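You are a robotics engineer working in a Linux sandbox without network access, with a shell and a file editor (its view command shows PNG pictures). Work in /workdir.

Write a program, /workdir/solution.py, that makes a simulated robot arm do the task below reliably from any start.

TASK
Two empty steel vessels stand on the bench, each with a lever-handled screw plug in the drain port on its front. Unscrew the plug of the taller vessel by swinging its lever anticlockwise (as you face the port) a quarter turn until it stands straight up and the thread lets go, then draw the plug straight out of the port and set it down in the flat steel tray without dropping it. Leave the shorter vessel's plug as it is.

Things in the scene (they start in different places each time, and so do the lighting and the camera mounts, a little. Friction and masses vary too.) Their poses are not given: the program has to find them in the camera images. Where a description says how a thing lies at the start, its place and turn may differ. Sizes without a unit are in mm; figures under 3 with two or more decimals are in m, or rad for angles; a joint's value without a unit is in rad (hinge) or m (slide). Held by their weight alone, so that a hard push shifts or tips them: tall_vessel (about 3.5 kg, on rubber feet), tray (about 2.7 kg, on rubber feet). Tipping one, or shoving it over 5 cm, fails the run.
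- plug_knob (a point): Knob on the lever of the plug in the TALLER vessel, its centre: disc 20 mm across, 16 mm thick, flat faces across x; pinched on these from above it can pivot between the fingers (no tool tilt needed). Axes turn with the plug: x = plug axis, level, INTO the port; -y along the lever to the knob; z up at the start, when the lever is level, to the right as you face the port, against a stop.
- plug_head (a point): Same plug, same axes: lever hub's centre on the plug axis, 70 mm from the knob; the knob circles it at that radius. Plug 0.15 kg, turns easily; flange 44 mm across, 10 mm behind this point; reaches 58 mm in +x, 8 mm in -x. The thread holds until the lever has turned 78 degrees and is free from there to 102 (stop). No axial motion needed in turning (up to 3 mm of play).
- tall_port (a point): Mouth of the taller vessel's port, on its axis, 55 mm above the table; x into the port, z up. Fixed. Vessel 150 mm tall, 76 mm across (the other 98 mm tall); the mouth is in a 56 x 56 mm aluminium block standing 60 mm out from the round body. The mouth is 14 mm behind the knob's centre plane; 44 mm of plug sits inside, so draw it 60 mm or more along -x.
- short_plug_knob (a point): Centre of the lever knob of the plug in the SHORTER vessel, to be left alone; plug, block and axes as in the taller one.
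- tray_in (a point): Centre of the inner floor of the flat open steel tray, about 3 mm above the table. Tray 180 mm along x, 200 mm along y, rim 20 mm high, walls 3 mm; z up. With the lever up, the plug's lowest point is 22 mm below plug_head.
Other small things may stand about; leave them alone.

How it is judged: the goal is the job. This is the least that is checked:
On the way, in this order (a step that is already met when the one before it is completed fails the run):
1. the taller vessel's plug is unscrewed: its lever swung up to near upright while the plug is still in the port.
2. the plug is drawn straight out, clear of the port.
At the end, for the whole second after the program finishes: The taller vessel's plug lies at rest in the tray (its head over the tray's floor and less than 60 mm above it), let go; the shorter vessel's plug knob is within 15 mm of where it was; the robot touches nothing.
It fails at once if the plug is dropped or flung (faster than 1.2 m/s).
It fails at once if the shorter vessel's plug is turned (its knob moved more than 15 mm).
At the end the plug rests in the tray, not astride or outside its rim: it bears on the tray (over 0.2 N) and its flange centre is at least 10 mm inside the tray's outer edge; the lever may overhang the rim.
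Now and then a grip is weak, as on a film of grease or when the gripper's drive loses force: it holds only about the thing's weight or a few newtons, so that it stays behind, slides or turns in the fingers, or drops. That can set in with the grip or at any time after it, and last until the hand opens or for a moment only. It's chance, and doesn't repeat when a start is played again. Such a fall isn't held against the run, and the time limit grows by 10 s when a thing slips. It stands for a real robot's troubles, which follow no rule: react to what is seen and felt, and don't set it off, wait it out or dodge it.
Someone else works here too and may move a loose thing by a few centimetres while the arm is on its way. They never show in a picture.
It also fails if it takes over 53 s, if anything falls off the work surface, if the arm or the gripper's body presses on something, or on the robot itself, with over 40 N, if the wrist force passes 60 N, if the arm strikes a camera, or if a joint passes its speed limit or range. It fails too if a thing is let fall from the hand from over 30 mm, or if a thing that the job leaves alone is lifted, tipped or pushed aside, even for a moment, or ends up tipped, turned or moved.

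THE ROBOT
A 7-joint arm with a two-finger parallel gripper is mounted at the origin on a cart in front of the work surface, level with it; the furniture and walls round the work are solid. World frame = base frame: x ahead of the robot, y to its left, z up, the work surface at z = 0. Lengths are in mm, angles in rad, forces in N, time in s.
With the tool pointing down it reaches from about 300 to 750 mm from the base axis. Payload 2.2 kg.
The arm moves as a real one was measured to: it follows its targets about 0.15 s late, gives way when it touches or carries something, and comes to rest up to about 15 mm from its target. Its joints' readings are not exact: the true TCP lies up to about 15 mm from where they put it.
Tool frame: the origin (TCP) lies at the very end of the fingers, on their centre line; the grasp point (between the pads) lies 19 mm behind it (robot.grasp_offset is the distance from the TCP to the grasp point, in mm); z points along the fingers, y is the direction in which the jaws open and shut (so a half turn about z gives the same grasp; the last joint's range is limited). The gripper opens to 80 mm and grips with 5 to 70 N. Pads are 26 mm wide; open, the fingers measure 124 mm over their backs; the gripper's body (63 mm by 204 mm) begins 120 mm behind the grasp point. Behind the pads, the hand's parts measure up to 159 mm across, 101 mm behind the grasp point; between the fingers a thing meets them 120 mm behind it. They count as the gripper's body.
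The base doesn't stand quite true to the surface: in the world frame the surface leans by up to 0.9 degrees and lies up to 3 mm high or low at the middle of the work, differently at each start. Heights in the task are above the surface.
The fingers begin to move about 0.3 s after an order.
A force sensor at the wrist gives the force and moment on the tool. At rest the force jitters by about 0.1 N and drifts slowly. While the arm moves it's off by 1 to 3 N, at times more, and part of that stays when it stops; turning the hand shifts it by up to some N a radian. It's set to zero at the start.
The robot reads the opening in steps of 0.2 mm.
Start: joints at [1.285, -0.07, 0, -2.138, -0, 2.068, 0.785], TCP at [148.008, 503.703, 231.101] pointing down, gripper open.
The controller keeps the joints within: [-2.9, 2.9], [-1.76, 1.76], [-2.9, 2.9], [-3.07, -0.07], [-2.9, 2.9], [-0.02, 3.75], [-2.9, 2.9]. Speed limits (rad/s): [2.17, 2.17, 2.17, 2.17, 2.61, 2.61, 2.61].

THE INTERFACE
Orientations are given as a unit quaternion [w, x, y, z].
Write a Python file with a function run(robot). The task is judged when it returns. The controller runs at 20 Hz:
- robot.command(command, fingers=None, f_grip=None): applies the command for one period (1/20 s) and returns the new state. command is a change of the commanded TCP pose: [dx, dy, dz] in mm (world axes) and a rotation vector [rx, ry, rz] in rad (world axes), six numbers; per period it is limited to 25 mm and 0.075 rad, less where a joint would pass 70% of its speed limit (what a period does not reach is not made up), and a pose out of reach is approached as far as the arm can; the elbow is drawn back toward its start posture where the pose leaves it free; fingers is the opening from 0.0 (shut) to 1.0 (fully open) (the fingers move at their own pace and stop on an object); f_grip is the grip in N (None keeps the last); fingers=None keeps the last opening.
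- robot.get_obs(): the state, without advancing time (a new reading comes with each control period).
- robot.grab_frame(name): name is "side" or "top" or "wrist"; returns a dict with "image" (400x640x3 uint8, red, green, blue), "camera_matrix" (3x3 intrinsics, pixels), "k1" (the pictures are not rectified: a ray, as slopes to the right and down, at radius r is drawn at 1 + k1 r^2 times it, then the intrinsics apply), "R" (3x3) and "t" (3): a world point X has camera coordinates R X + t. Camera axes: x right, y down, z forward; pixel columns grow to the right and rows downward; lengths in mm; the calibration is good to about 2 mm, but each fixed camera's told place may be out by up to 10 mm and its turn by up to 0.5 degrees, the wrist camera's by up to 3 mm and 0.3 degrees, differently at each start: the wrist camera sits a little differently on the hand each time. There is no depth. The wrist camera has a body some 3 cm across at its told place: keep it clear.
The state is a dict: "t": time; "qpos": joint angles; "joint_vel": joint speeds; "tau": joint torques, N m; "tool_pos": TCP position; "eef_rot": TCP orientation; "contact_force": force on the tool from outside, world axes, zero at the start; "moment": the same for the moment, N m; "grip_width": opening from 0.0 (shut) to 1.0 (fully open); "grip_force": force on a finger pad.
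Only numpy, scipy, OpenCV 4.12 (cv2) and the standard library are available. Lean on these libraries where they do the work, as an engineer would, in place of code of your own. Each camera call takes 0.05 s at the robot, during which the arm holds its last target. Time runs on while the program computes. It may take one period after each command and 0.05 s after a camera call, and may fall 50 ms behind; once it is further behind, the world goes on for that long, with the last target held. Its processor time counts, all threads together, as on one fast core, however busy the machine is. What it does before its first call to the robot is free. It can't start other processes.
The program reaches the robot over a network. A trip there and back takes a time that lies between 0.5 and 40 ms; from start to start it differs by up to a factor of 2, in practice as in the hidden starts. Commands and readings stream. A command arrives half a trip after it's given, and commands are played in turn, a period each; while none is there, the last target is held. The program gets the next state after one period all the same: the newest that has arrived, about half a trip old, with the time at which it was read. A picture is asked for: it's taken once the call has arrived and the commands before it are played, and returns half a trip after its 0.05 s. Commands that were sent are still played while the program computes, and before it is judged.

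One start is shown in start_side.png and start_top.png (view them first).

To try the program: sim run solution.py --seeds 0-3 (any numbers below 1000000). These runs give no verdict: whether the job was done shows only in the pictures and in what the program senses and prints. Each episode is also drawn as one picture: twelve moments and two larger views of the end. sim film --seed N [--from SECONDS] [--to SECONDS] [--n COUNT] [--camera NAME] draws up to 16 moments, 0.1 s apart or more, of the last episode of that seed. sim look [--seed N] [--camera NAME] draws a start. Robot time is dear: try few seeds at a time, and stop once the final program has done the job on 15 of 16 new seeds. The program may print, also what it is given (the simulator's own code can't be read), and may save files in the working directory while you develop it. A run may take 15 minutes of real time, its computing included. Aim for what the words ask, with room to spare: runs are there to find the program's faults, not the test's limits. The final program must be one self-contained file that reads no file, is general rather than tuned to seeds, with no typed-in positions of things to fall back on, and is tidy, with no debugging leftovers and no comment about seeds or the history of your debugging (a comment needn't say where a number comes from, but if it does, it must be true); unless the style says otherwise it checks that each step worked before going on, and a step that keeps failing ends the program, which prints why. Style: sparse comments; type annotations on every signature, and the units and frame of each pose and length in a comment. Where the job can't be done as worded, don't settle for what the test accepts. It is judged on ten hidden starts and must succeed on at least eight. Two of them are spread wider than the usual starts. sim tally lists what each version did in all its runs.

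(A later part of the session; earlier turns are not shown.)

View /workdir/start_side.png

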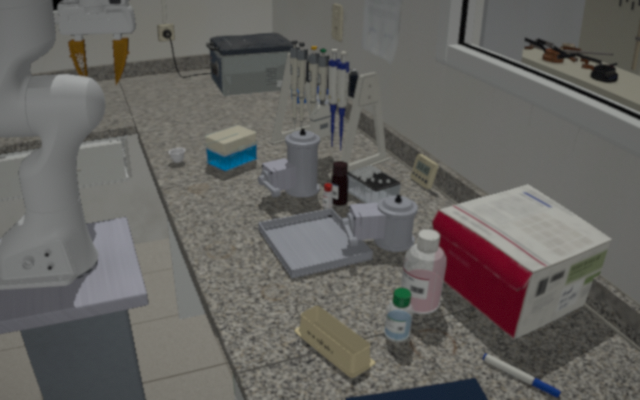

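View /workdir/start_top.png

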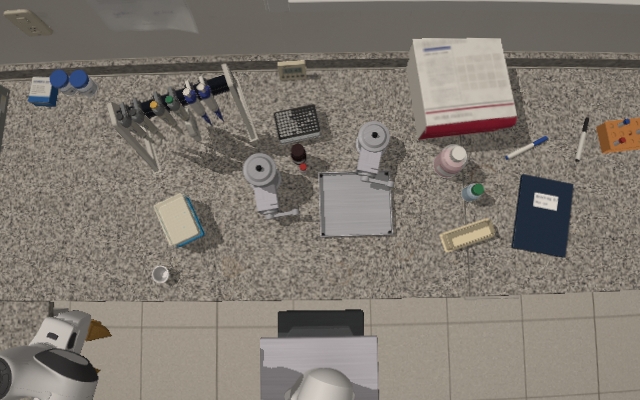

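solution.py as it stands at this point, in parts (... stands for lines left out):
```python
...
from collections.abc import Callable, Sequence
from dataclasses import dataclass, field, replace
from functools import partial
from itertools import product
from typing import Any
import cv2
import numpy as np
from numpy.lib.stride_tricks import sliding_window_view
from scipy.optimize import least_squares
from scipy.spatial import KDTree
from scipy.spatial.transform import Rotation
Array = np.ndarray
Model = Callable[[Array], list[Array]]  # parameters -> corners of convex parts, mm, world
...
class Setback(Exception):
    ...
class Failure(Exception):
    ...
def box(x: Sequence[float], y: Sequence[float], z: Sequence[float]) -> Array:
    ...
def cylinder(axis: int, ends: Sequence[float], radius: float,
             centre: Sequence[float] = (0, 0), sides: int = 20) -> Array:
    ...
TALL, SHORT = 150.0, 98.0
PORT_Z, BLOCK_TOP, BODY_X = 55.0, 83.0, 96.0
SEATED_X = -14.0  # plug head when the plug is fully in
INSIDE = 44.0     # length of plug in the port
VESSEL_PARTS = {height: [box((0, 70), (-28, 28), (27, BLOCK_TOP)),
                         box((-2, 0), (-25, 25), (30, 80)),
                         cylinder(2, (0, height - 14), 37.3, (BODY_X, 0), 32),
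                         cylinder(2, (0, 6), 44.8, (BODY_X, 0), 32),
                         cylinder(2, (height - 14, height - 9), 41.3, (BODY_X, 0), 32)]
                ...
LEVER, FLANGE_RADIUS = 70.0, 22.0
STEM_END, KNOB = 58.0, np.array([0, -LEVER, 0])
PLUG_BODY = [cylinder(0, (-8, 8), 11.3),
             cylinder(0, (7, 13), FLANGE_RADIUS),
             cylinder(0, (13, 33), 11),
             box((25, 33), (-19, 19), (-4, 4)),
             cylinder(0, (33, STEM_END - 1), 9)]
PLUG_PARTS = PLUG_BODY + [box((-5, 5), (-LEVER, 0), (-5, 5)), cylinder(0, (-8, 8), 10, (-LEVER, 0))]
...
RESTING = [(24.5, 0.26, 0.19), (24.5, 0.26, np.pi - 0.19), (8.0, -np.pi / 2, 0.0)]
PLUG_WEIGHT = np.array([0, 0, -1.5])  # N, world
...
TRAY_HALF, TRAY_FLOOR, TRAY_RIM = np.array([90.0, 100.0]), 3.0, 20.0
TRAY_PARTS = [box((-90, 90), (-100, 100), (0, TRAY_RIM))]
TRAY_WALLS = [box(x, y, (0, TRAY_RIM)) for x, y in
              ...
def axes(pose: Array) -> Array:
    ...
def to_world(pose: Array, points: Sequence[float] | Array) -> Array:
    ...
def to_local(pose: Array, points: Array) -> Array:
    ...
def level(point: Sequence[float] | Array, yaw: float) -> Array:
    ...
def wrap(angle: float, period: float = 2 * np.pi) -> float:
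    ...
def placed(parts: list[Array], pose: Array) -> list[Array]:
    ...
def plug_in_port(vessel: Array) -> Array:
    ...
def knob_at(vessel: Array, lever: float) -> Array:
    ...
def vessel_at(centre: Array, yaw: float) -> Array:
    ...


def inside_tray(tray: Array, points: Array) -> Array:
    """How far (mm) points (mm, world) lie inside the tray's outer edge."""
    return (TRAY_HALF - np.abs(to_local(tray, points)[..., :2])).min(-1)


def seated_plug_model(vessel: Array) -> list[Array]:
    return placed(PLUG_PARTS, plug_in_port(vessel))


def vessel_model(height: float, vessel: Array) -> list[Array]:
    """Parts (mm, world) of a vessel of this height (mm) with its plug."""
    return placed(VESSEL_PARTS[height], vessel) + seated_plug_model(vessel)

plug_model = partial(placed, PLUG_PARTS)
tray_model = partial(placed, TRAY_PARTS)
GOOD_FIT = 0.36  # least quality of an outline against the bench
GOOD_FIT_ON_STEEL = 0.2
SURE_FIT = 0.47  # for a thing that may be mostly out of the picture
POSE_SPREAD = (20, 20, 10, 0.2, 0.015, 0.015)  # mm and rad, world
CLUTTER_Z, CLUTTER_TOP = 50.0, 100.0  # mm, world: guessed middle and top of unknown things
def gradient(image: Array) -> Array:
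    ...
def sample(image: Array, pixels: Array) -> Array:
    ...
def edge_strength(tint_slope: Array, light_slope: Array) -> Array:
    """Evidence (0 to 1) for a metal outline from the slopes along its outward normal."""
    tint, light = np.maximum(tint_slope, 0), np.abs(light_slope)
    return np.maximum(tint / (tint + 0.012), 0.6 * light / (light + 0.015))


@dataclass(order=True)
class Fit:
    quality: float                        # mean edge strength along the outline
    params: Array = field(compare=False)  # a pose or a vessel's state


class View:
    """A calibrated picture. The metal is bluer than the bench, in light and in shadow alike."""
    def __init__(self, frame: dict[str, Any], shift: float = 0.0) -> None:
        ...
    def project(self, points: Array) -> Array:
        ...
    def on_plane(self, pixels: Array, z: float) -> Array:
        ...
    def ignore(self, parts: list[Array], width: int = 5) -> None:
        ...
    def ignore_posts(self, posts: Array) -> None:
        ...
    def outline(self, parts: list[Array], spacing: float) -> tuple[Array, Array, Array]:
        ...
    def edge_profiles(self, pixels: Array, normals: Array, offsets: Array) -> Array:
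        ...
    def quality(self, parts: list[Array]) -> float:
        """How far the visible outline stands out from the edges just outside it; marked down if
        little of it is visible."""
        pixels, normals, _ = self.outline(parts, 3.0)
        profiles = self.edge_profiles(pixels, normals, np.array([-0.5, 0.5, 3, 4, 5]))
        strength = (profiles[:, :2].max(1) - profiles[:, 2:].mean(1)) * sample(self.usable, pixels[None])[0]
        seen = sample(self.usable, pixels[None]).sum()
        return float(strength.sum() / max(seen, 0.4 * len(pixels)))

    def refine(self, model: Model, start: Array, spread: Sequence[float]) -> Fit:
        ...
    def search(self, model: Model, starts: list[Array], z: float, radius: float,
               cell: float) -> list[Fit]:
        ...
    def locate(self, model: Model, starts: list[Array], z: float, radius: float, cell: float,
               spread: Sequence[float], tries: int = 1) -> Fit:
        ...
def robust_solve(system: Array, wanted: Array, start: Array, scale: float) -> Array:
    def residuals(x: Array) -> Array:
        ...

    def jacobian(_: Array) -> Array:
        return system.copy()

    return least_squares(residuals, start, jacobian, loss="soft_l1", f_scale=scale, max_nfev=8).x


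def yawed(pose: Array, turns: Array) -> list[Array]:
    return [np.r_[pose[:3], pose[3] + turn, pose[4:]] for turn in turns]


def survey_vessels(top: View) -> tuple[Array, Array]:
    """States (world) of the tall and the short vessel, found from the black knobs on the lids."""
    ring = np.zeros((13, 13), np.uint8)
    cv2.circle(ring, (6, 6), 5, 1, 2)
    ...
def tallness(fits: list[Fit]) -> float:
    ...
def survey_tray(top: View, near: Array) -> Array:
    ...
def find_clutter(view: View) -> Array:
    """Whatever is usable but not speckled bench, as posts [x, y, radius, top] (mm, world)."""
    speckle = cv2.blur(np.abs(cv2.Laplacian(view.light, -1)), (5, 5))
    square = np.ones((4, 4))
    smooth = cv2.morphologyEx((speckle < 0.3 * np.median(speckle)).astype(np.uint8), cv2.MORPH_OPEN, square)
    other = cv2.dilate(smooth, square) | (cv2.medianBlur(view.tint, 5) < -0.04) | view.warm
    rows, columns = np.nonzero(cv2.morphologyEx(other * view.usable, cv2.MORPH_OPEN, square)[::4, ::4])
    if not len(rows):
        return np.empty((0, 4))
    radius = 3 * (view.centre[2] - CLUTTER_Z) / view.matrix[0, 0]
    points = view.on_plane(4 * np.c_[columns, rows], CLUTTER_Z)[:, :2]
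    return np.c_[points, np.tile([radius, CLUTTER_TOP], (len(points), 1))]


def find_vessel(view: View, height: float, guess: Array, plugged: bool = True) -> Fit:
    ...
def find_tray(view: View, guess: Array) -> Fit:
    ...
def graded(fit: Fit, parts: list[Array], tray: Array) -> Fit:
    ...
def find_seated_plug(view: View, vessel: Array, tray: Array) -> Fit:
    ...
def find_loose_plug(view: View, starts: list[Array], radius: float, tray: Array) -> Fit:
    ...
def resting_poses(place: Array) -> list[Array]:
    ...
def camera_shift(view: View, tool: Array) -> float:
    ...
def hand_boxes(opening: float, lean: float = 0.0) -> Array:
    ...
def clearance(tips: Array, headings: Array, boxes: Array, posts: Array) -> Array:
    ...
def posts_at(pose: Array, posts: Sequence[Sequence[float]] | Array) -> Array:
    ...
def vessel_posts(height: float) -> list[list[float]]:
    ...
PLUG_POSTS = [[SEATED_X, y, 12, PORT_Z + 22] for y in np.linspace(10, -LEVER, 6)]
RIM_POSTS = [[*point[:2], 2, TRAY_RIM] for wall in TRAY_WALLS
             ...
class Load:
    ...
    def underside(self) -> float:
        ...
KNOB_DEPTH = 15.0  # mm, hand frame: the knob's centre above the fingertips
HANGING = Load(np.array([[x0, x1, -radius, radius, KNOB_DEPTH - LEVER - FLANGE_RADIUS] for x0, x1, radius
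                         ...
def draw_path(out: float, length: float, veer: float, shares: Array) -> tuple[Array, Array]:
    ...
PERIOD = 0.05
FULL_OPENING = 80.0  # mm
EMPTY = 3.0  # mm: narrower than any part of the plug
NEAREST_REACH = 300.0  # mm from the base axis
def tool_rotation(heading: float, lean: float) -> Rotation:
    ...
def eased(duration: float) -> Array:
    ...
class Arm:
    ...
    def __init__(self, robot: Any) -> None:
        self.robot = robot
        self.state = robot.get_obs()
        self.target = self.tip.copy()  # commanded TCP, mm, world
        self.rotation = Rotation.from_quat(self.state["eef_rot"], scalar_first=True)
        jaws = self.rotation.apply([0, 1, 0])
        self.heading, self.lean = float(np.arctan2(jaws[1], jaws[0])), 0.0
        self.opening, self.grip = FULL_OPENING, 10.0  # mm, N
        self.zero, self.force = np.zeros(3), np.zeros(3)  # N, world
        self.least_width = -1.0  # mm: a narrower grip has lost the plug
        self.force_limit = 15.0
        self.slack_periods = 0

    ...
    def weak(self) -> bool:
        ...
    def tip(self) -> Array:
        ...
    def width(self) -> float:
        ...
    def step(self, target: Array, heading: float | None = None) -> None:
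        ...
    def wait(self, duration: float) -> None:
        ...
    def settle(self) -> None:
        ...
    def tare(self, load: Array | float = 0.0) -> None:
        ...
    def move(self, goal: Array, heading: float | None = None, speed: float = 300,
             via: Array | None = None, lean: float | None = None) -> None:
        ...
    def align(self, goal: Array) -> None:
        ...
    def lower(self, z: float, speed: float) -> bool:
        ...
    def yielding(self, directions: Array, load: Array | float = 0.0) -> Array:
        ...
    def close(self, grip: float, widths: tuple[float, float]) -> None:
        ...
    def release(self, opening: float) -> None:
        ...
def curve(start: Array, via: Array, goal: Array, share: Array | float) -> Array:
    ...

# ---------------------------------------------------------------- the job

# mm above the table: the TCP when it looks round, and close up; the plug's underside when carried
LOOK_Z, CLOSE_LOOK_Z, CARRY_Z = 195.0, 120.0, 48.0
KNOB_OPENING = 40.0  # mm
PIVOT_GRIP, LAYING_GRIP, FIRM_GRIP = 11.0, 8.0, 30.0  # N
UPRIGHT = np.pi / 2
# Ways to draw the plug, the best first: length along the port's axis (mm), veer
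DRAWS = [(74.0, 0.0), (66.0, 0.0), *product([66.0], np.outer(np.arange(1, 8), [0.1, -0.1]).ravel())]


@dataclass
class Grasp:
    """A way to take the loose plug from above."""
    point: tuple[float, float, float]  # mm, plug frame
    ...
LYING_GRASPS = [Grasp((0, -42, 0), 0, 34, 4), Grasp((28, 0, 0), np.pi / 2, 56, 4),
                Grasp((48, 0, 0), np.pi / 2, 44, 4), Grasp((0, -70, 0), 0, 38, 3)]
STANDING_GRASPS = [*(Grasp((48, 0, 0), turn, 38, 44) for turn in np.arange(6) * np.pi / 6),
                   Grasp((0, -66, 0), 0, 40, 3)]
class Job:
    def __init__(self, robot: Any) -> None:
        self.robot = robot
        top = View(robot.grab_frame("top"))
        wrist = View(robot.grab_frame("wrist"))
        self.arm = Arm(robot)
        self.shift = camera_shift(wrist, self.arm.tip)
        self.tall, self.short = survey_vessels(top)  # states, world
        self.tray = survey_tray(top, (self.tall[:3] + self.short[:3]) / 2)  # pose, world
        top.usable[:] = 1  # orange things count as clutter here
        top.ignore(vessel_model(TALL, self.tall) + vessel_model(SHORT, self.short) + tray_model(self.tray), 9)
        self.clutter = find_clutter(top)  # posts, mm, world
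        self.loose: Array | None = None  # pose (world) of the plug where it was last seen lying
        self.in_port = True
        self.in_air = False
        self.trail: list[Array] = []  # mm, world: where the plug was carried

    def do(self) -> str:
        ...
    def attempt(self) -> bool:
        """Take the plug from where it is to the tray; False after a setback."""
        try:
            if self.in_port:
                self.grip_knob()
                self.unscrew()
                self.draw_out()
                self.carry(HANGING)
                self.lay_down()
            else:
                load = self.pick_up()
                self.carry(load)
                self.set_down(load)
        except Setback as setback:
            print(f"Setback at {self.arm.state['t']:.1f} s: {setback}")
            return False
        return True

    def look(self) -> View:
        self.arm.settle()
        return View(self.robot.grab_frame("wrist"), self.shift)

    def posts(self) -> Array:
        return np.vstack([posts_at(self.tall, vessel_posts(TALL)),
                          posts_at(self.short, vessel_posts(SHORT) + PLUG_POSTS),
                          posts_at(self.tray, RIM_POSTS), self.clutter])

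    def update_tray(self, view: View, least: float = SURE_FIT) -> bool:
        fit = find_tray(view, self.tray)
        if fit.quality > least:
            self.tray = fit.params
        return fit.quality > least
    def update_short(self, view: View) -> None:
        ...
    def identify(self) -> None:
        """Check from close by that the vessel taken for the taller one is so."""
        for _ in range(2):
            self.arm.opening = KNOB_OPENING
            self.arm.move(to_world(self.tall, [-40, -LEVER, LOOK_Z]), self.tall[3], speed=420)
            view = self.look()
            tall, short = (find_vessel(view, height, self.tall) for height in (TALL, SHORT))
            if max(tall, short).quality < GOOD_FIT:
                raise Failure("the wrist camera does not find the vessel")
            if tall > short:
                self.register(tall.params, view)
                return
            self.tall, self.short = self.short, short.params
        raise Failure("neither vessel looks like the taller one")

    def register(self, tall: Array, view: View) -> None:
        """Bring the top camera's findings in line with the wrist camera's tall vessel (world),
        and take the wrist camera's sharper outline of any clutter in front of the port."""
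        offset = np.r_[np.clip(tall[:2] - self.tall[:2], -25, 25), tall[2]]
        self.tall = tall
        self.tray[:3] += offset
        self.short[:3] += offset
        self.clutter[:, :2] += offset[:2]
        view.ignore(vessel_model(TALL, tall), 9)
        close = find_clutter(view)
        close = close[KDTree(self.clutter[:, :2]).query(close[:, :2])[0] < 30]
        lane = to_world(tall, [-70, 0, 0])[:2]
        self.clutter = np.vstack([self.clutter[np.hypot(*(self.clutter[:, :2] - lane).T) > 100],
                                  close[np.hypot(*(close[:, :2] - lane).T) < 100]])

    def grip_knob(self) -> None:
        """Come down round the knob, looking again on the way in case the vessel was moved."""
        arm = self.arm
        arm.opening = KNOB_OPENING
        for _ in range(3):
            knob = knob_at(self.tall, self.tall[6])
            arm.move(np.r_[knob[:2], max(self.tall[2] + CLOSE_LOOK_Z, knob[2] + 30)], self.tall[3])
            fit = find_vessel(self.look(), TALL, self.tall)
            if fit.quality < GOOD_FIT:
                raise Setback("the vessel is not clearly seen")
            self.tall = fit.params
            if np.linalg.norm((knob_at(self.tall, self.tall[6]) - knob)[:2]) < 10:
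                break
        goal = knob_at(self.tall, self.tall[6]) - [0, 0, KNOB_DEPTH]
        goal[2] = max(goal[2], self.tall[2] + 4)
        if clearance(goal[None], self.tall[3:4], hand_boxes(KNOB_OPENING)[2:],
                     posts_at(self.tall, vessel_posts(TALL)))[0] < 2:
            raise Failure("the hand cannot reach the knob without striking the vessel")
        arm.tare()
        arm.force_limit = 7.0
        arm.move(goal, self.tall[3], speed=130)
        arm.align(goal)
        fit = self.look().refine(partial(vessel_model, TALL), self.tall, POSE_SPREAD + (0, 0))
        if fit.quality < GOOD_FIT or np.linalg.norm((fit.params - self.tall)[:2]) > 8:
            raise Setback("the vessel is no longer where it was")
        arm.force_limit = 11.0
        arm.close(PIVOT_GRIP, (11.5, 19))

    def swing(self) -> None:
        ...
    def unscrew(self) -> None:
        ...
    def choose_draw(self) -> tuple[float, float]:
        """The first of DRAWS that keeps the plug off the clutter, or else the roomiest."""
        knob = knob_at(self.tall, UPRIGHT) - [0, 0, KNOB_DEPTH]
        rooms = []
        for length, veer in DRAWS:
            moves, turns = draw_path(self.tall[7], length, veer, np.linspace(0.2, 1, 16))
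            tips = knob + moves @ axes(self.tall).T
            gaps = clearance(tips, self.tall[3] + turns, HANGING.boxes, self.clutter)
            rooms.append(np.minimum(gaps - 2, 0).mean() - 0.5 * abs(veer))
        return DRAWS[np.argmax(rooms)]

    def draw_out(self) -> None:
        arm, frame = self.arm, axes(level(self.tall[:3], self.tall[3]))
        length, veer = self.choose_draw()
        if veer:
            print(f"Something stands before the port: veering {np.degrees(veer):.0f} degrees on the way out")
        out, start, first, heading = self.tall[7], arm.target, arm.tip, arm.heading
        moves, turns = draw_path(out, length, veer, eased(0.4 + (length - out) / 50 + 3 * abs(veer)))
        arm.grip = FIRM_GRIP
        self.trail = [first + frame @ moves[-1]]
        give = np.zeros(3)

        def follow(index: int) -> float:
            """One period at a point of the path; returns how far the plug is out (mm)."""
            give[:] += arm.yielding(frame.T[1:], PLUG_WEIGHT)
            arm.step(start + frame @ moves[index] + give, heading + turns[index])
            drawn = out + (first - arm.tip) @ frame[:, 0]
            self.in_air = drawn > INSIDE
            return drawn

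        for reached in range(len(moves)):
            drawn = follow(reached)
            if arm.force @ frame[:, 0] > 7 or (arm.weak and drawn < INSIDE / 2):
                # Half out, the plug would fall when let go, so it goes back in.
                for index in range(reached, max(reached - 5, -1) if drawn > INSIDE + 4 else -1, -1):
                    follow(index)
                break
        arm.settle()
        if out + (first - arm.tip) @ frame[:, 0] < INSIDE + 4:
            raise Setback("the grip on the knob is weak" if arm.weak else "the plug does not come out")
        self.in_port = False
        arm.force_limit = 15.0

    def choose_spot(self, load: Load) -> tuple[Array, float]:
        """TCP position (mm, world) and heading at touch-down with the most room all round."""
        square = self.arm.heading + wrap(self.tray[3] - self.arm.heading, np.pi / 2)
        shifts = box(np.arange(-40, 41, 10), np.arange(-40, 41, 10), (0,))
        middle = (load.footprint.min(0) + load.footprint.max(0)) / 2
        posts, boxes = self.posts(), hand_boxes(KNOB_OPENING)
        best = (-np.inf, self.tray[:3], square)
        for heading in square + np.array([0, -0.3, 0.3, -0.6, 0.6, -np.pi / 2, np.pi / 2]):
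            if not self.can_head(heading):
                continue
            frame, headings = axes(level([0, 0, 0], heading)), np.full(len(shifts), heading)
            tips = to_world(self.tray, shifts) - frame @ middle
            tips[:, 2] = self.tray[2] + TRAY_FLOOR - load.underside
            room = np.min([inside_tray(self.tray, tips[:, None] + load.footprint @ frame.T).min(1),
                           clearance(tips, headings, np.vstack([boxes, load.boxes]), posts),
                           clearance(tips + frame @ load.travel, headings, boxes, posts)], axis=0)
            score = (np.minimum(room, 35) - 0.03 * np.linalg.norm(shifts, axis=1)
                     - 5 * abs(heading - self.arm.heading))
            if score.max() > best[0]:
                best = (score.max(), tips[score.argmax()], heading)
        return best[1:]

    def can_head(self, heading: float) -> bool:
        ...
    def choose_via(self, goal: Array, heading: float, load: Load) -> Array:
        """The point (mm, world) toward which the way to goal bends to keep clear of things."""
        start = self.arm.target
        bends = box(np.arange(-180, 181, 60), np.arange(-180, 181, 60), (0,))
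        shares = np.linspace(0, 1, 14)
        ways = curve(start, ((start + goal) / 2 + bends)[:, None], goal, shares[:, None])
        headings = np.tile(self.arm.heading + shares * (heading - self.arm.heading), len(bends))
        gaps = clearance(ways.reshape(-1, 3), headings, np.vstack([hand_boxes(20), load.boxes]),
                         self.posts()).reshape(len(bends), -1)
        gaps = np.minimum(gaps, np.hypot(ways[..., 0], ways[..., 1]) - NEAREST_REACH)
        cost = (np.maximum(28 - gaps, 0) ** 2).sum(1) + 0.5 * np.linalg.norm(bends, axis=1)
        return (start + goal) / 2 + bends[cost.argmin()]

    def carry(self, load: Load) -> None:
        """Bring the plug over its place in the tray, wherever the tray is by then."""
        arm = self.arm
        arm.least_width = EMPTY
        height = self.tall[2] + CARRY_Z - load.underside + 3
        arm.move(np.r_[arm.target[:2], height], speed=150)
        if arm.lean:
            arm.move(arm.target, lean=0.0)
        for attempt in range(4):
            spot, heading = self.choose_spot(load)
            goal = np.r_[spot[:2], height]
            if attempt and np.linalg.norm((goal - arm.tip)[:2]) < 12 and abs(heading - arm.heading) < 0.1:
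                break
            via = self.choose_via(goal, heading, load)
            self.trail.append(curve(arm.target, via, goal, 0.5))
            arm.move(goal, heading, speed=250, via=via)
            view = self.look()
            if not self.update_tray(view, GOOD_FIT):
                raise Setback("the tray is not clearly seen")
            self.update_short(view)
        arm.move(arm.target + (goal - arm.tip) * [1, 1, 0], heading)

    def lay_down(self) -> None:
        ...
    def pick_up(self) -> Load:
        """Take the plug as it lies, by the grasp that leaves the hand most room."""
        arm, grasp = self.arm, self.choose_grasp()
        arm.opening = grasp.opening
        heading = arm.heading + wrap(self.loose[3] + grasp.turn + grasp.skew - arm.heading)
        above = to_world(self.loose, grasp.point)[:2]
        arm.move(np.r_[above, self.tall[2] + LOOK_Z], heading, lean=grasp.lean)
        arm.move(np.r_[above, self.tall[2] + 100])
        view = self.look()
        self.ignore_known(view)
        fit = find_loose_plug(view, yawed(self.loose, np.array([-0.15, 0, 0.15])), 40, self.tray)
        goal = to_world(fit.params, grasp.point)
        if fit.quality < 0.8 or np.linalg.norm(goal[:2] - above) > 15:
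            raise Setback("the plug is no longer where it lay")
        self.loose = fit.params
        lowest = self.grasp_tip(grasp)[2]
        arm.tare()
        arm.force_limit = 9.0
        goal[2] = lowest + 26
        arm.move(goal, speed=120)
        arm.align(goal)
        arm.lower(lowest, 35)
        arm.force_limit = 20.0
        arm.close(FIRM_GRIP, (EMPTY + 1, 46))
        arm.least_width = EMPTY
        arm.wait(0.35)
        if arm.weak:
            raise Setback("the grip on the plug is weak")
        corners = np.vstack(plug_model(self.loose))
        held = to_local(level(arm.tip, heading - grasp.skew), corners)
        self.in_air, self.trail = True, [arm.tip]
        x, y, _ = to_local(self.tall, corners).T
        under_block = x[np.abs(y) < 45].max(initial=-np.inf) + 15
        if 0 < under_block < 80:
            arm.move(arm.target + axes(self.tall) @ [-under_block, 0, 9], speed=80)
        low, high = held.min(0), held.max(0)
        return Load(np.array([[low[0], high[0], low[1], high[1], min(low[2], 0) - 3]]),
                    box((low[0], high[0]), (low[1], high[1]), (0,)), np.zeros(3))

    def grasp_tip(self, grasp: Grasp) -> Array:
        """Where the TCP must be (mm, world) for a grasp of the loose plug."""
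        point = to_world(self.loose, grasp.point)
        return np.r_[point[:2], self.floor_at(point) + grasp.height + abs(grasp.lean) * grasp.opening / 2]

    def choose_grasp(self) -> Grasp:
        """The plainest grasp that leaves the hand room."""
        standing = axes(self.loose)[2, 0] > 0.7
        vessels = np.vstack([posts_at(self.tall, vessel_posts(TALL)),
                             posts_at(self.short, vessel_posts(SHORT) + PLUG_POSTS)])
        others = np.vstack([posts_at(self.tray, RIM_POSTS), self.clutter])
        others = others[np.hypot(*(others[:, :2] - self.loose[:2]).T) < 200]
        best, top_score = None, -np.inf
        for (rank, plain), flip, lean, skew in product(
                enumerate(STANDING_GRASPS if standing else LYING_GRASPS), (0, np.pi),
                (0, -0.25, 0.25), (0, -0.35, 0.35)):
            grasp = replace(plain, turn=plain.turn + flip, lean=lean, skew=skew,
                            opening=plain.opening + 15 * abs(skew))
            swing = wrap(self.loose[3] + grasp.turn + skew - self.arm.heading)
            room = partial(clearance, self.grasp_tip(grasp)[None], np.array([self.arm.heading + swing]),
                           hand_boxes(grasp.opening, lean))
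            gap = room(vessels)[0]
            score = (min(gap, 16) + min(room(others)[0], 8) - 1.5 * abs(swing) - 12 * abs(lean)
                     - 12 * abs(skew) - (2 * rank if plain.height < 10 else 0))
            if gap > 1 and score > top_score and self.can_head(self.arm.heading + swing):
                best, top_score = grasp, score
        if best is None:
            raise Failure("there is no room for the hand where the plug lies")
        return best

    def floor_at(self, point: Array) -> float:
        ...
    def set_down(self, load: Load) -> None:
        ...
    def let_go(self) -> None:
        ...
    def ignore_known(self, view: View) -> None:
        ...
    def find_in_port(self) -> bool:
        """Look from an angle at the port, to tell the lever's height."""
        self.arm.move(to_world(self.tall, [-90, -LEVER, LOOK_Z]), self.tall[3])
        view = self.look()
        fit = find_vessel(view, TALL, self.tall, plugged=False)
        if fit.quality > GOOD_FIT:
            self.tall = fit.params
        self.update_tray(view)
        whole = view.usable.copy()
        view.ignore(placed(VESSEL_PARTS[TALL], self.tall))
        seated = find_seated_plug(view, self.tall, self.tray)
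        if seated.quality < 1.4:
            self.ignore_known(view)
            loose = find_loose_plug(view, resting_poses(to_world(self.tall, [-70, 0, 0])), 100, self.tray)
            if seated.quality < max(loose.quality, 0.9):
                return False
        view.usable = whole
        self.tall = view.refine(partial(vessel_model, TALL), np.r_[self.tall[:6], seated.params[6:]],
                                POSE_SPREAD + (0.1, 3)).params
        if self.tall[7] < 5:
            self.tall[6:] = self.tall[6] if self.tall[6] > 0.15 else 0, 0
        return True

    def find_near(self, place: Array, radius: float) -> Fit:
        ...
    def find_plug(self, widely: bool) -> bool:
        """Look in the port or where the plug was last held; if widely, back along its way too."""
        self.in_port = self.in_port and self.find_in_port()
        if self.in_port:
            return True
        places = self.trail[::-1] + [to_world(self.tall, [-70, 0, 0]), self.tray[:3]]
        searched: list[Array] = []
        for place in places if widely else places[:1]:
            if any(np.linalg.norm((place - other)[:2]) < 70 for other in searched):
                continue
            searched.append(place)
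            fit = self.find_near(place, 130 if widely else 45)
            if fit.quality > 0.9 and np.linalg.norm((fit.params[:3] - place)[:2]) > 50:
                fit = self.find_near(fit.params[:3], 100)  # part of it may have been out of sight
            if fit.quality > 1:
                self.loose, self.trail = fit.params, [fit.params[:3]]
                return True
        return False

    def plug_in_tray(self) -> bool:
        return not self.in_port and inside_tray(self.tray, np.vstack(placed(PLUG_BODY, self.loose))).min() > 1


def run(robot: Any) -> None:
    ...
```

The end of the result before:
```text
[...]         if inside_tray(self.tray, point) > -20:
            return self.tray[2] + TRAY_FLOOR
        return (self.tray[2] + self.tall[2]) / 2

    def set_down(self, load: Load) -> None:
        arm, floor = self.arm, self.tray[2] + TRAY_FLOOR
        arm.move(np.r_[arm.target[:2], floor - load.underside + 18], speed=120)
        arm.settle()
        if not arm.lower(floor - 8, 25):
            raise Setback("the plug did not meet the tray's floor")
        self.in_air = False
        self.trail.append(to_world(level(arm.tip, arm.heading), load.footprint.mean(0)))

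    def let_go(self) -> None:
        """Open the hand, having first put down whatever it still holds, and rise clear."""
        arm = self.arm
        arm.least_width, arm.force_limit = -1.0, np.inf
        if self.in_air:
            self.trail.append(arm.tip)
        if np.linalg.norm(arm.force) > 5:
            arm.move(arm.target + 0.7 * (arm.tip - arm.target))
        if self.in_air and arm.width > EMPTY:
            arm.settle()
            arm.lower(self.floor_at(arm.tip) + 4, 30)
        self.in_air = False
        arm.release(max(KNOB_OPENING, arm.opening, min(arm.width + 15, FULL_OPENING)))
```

```bash
cd /workdir; python3 - <<'E'
s=open('solution.py').read()
def rep(a,b,n=1):
    global s
    assert s.count(a)==n,(s.count(a),a)
    s=s.replace(a,b)
rep("self.tall, self.short = self.short, short.params","self.tall, self.short = self.short, self.tall")
rep('''    def posts(self) -> Array:
        return np.vstack([posts_at(self.tall, vessel_posts(TALL)),
                          posts_at(self.short, vessel_posts(SHORT) + PLUG_POSTS),
                          posts_at(self.tray, RIM_POSTS), self.clutter])
''','''    def posts(self) -> list[Array]:
        """The tall vessel, the short one, the tray's rim and the clutter as posts (mm, world)."""
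        return [posts_at(self.tall, vessel_posts(TALL)),
                posts_at(self.short, vessel_posts(SHORT) + PLUG_POSTS),
                posts_at(self.tray, RIM_POSTS), self.clutter]
''')
rep("posts, boxes = self.posts(), hand","posts, boxes = np.vstack(self.posts()), hand")
rep("                         self.posts()).reshape","                         np.vstack(self.posts())).reshape")
rep('''        vessels = np.vstack([posts_at(self.tall, vessel_posts(TALL)),
                             posts_at(self.short, vessel_posts(SHORT) + PLUG_POSTS)])
        others = np.vstack([posts_at(self.tray, RIM_POSTS), self.clutter])
''','''        vessels, others = np.vstack(self.posts()[:2]), np.vstack(self.posts()[2:])
''')
rep('''        if clearance(goal[None], self.tall[3:4], hand_boxes(KNOB_OPENING)[2:],
                     posts_at(self.tall, vessel_posts(TALL)))[0] < 2:''','''        if clearance(goal[None], self.tall[3:4], hand_boxes(KNOB_OPENING)[2:], self.posts()[0])[0] < 2:''')
rep('''        """The first of DRAWS that keeps the plug off the clutter, or else the roomiest."""
''','''        """The one of DRAWS that keeps the plug off other things with the least veer."""
''')
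rep("        rooms = []\n","        posts, rooms = np.vstack(self.posts()[1:]), []\n")
rep("HANGING.boxes, self.clutter)","HANGING.boxes, posts)")
rep('''        strength = (profiles[:, :2].max(1) - profiles[:, 2:].mean(1)) * sample(self.usable, pixels[None])[0]
        seen = sample(self.usable, pixels[None]).sum()
        return float(strength.sum() / max(seen, 0.4 * len(pixels)))
''','''        strength = profiles[:, :2].max(1) - profiles[:, 2:].mean(1)
        seen = sample(self.usable, pixels[None])[0]
        return float(strength @ seen / max(seen.sum(), 0.4 * len(pixels)))
''')
rep('''    smooth = cv2.morphologyEx((speckle < 0.3 * np.median(speckle)).astype(np.uint8), cv2.MORPH_OPEN, square)
''','''    smooth = (speckle < 0.3 * np.median(speckle)).astype(np.uint8)
    smooth = cv2.morphologyEx(smooth, cv2.MORPH_OPEN, square)
''')
rep('''        top.ignore(vessel_model(TALL, self.tall) + vessel_model(SHORT, self.short) + tray_model(self.tray), 9)
''','''        top.ignore(vessel_model(TALL, self.tall) + vessel_model(SHORT, self.short)
                   + tray_model(self.tray), 9)
''')
rep('''print(f"Something stands before the port: veering {np.degrees(veer):.0f} degrees on the way out")''','''print(f"Something stands before the port: veering by {np.degrees(veer):.0f} degrees.")''')
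rep('''            if attempt and np.linalg.norm((goal - arm.tip)[:2]) < 12 and abs(heading - arm.heading) < 0.1:
''','''            there = np.linalg.norm((goal - arm.tip)[:2]) < 12 and abs(heading - arm.heading) < 0.1
            if attempt and there:
''')
rep('''        return np.r_[point[:2], self.floor_at(point) + grasp.height + abs(grasp.lean) * grasp.opening / 2]
''','''        height = grasp.height + abs(grasp.lean) * grasp.opening / 2
        return np.r_[point[:2], self.floor_at(point) + height]
''')
rep('''            loose = find_loose_plug(view, resting_poses(to_world(self.tall, [-70, 0, 0])), 100, self.tray)
''','''            loose = find_loose_plug(view, resting_poses(to_world(self.tall, LANE)), 100, self.tray)
''')
s=s.replace("to_world(self.tall, [-70, 0, 0])","to_world(self.tall, LANE)").replace("to_world(tall, [-70, 0, 0])","to_world(tall, LANE)")
rep("UPRIGHT = np.pi / 2\n","UPRIGHT = np.pi / 2\nLANE = (-70.0, 0.0, 0.0)  # mm, vessel frame: on the table below the drawn plug\n")
rep('''        return not self.in_port and inside_tray(self.tray, np.vstack(placed(PLUG_BODY, self.loose))).min() > 1
''','''        if self.in_port:
            return False
        return bool(inside_tray(self.tray, np.vstack(placed(PLUG_BODY, self.loose))).min() > 1)
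''')
rep('''def yawed(pose: Array, turns: Array) -> list[Array]:
''','''def yawed(pose: Array, turns: Array) -> list[Array]:
    """Copies of a pose (mm, world), turned about the vertical."""
''')
rep('''def seated_plug_model(vessel: Array) -> list[Array]:
''','''def seated_plug_model(vessel: Array) -> list[Array]:
    """Parts (mm, world) of the plug, from its vessel's state."""
''')
rep("quality: float                        # mean edge strength along the outline","quality: float                        # see View.quality")
rep("params: Array = field(compare=False)  # a pose or a vessel's state","params: Array = field(compare=False)  # a pose or a vessel's state (mm, world)")
rep("        self.force_limit = 15.0\n        self.slack","        self.force_limit = 15.0  # N\n        self.slack")
rep("self.shift = camera_shift(wrist, self.arm.tip)","self.shift = camera_shift(wrist, self.arm.tip)  # mm, camera frame")
rep("        under_block = x[np.abs(y) < 45].max(initial=-np.inf) + 15\n","        under_block = x[np.abs(y) < 45].max(initial=-np.inf) + 15  # mm to back out before lifting\n")
open('solution.py','w').write(s)
E
sed -n '1,60p;205,235p' solution.py | head -5; python3 - <<'E'
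import ast
t=ast.parse(open('/workdir/solution.py').read())
for f in ast.walk(t):
    if isinstance(f,ast.FunctionDef):
        if f.returns is None or any(a.annotation is None and a.arg!='self' for a in f.args.args): print('unannotated',f.name)
src=open('/workdir/solution.py').read()
import re
for n in re.findall(r'\b[A-Z][A-Z_]{2,}\b',src):
    if len(re.findall(r'\b'+n+r'\b',src))==1: print('once',n)
E
sim run solution.py --seeds 100-107
```

```text
"""Unscrew the plug of the taller vessel and lay it in the tray.

Lengths are in mm, angles in rad, forces in N, times in s. "World" is the base frame as the
arm's readings give it. A pose is a vector [x, y, z, yaw, pitch, roll] in the world frame; a
vessel's state is its pose followed by its lever's angle and how far its plug is drawn out.
once ZYX
once INTER_LINEAR
once LUT
once CC_STAT_AREA
seed 100: ran (25.67 s, 1.26 s of it while the program computed)
  peaks (forces smoothed over 0.04 s; joint_speed as a share of its limit): {'wrist_N': 4.88, 'joint_speed': 0.34}
  printed:
    The plug lies in the tray.
seed 101: ran (28.12 s, 3.18 s of it while the program computed)
  peaks (forces smoothed over 0.04 s; joint_speed as a share of its limit): {'wrist_N': 4.25, 'joint_speed': 0.43}
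  printed:
    The plug lies in the tray.
seed 102: ran (27.07 s, 3.07 s of it while the program computed)
  peaks (forces smoothed over 0.04 s; joint_speed as a share of its limit): {'wrist_N': 4.95, 'joint_speed': 0.44}; upsets: ['tray was moved 26 mm at 5.4 s']
  printed:
    The plug lies in the tray.
seed 103: ran (37.13 s, 2.5 s of it while the program computed)
  peaks (forces smoothed over 0.04 s; joint_speed as a share of its limit): {'wrist_N': 4.59, 'joint_speed': 0.39}; upsets: ['tray was moved 18 mm at 3.3 s']
  printed:
    Setback at 15.3 s: the plug does not come out
    The plug lies in the tray.
seed 104: ran (25.77 s, 1.43 s of it while the program computed)
  peaks (forces smoothed over 0.04 s; joint_speed as a share of its limit): {'wrist_N': 4.99, 'joint_speed': 0.37}
  printed:
    The plug lies in the tray.
seed 105: ran (25.17 s, 1.64 s of it while the program computed)
  peaks (forces smoothed over 0.04 s; joint_speed as a share of its limit): {'wrist_N': 4.99, 'joint_speed': 0.4}; upsets: ['tray was moved 29 mm at 3.4 s']
  printed:
    The plug lies in the tray.
seed 106: ran (41.23 s, 1.84 s of it while the program computed)
  peaks (forces smoothed over 0.04 s; joint_speed as a share of its limit): {'wrist_N': 4.79, 'joint_speed': 0.44}
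  printed:
    Setback at 10.1 s: the plug slipped out of the fingers
    Setback at 17.1 s: the grip on the knob is weak
    The plug lies in the tray.
seed 107: ran (25.26 s, 0.78 s of it while the program computed)
  peaks (forces smoothed over 0.04 s; joint_speed as a share of its limit): {'wrist_N': 4.6, 'joint_speed': 0.41}
  printed:
    The plug lies in the tray.
seed 100 drawn, picture: /workdir/pics/film_52_100.png
seed 101 drawn, picture: /workdir/pics/film_52_101.png
seed 102 drawn, picture: /workdir/pics/film_52_102.png
seed 103 drawn, picture: /workdir/pics/film_52_103.png
seed 104 drawn, picture: /workdir/pics/film_52_104.png
seed 105 drawn, picture: /workdir/pics/film_52_105.png
seed 106 drawn, picture: /workdir/pics/film_52_106.png
seed 107 drawn, picture: /workdir/pics/film_52_107.png
8 run
```

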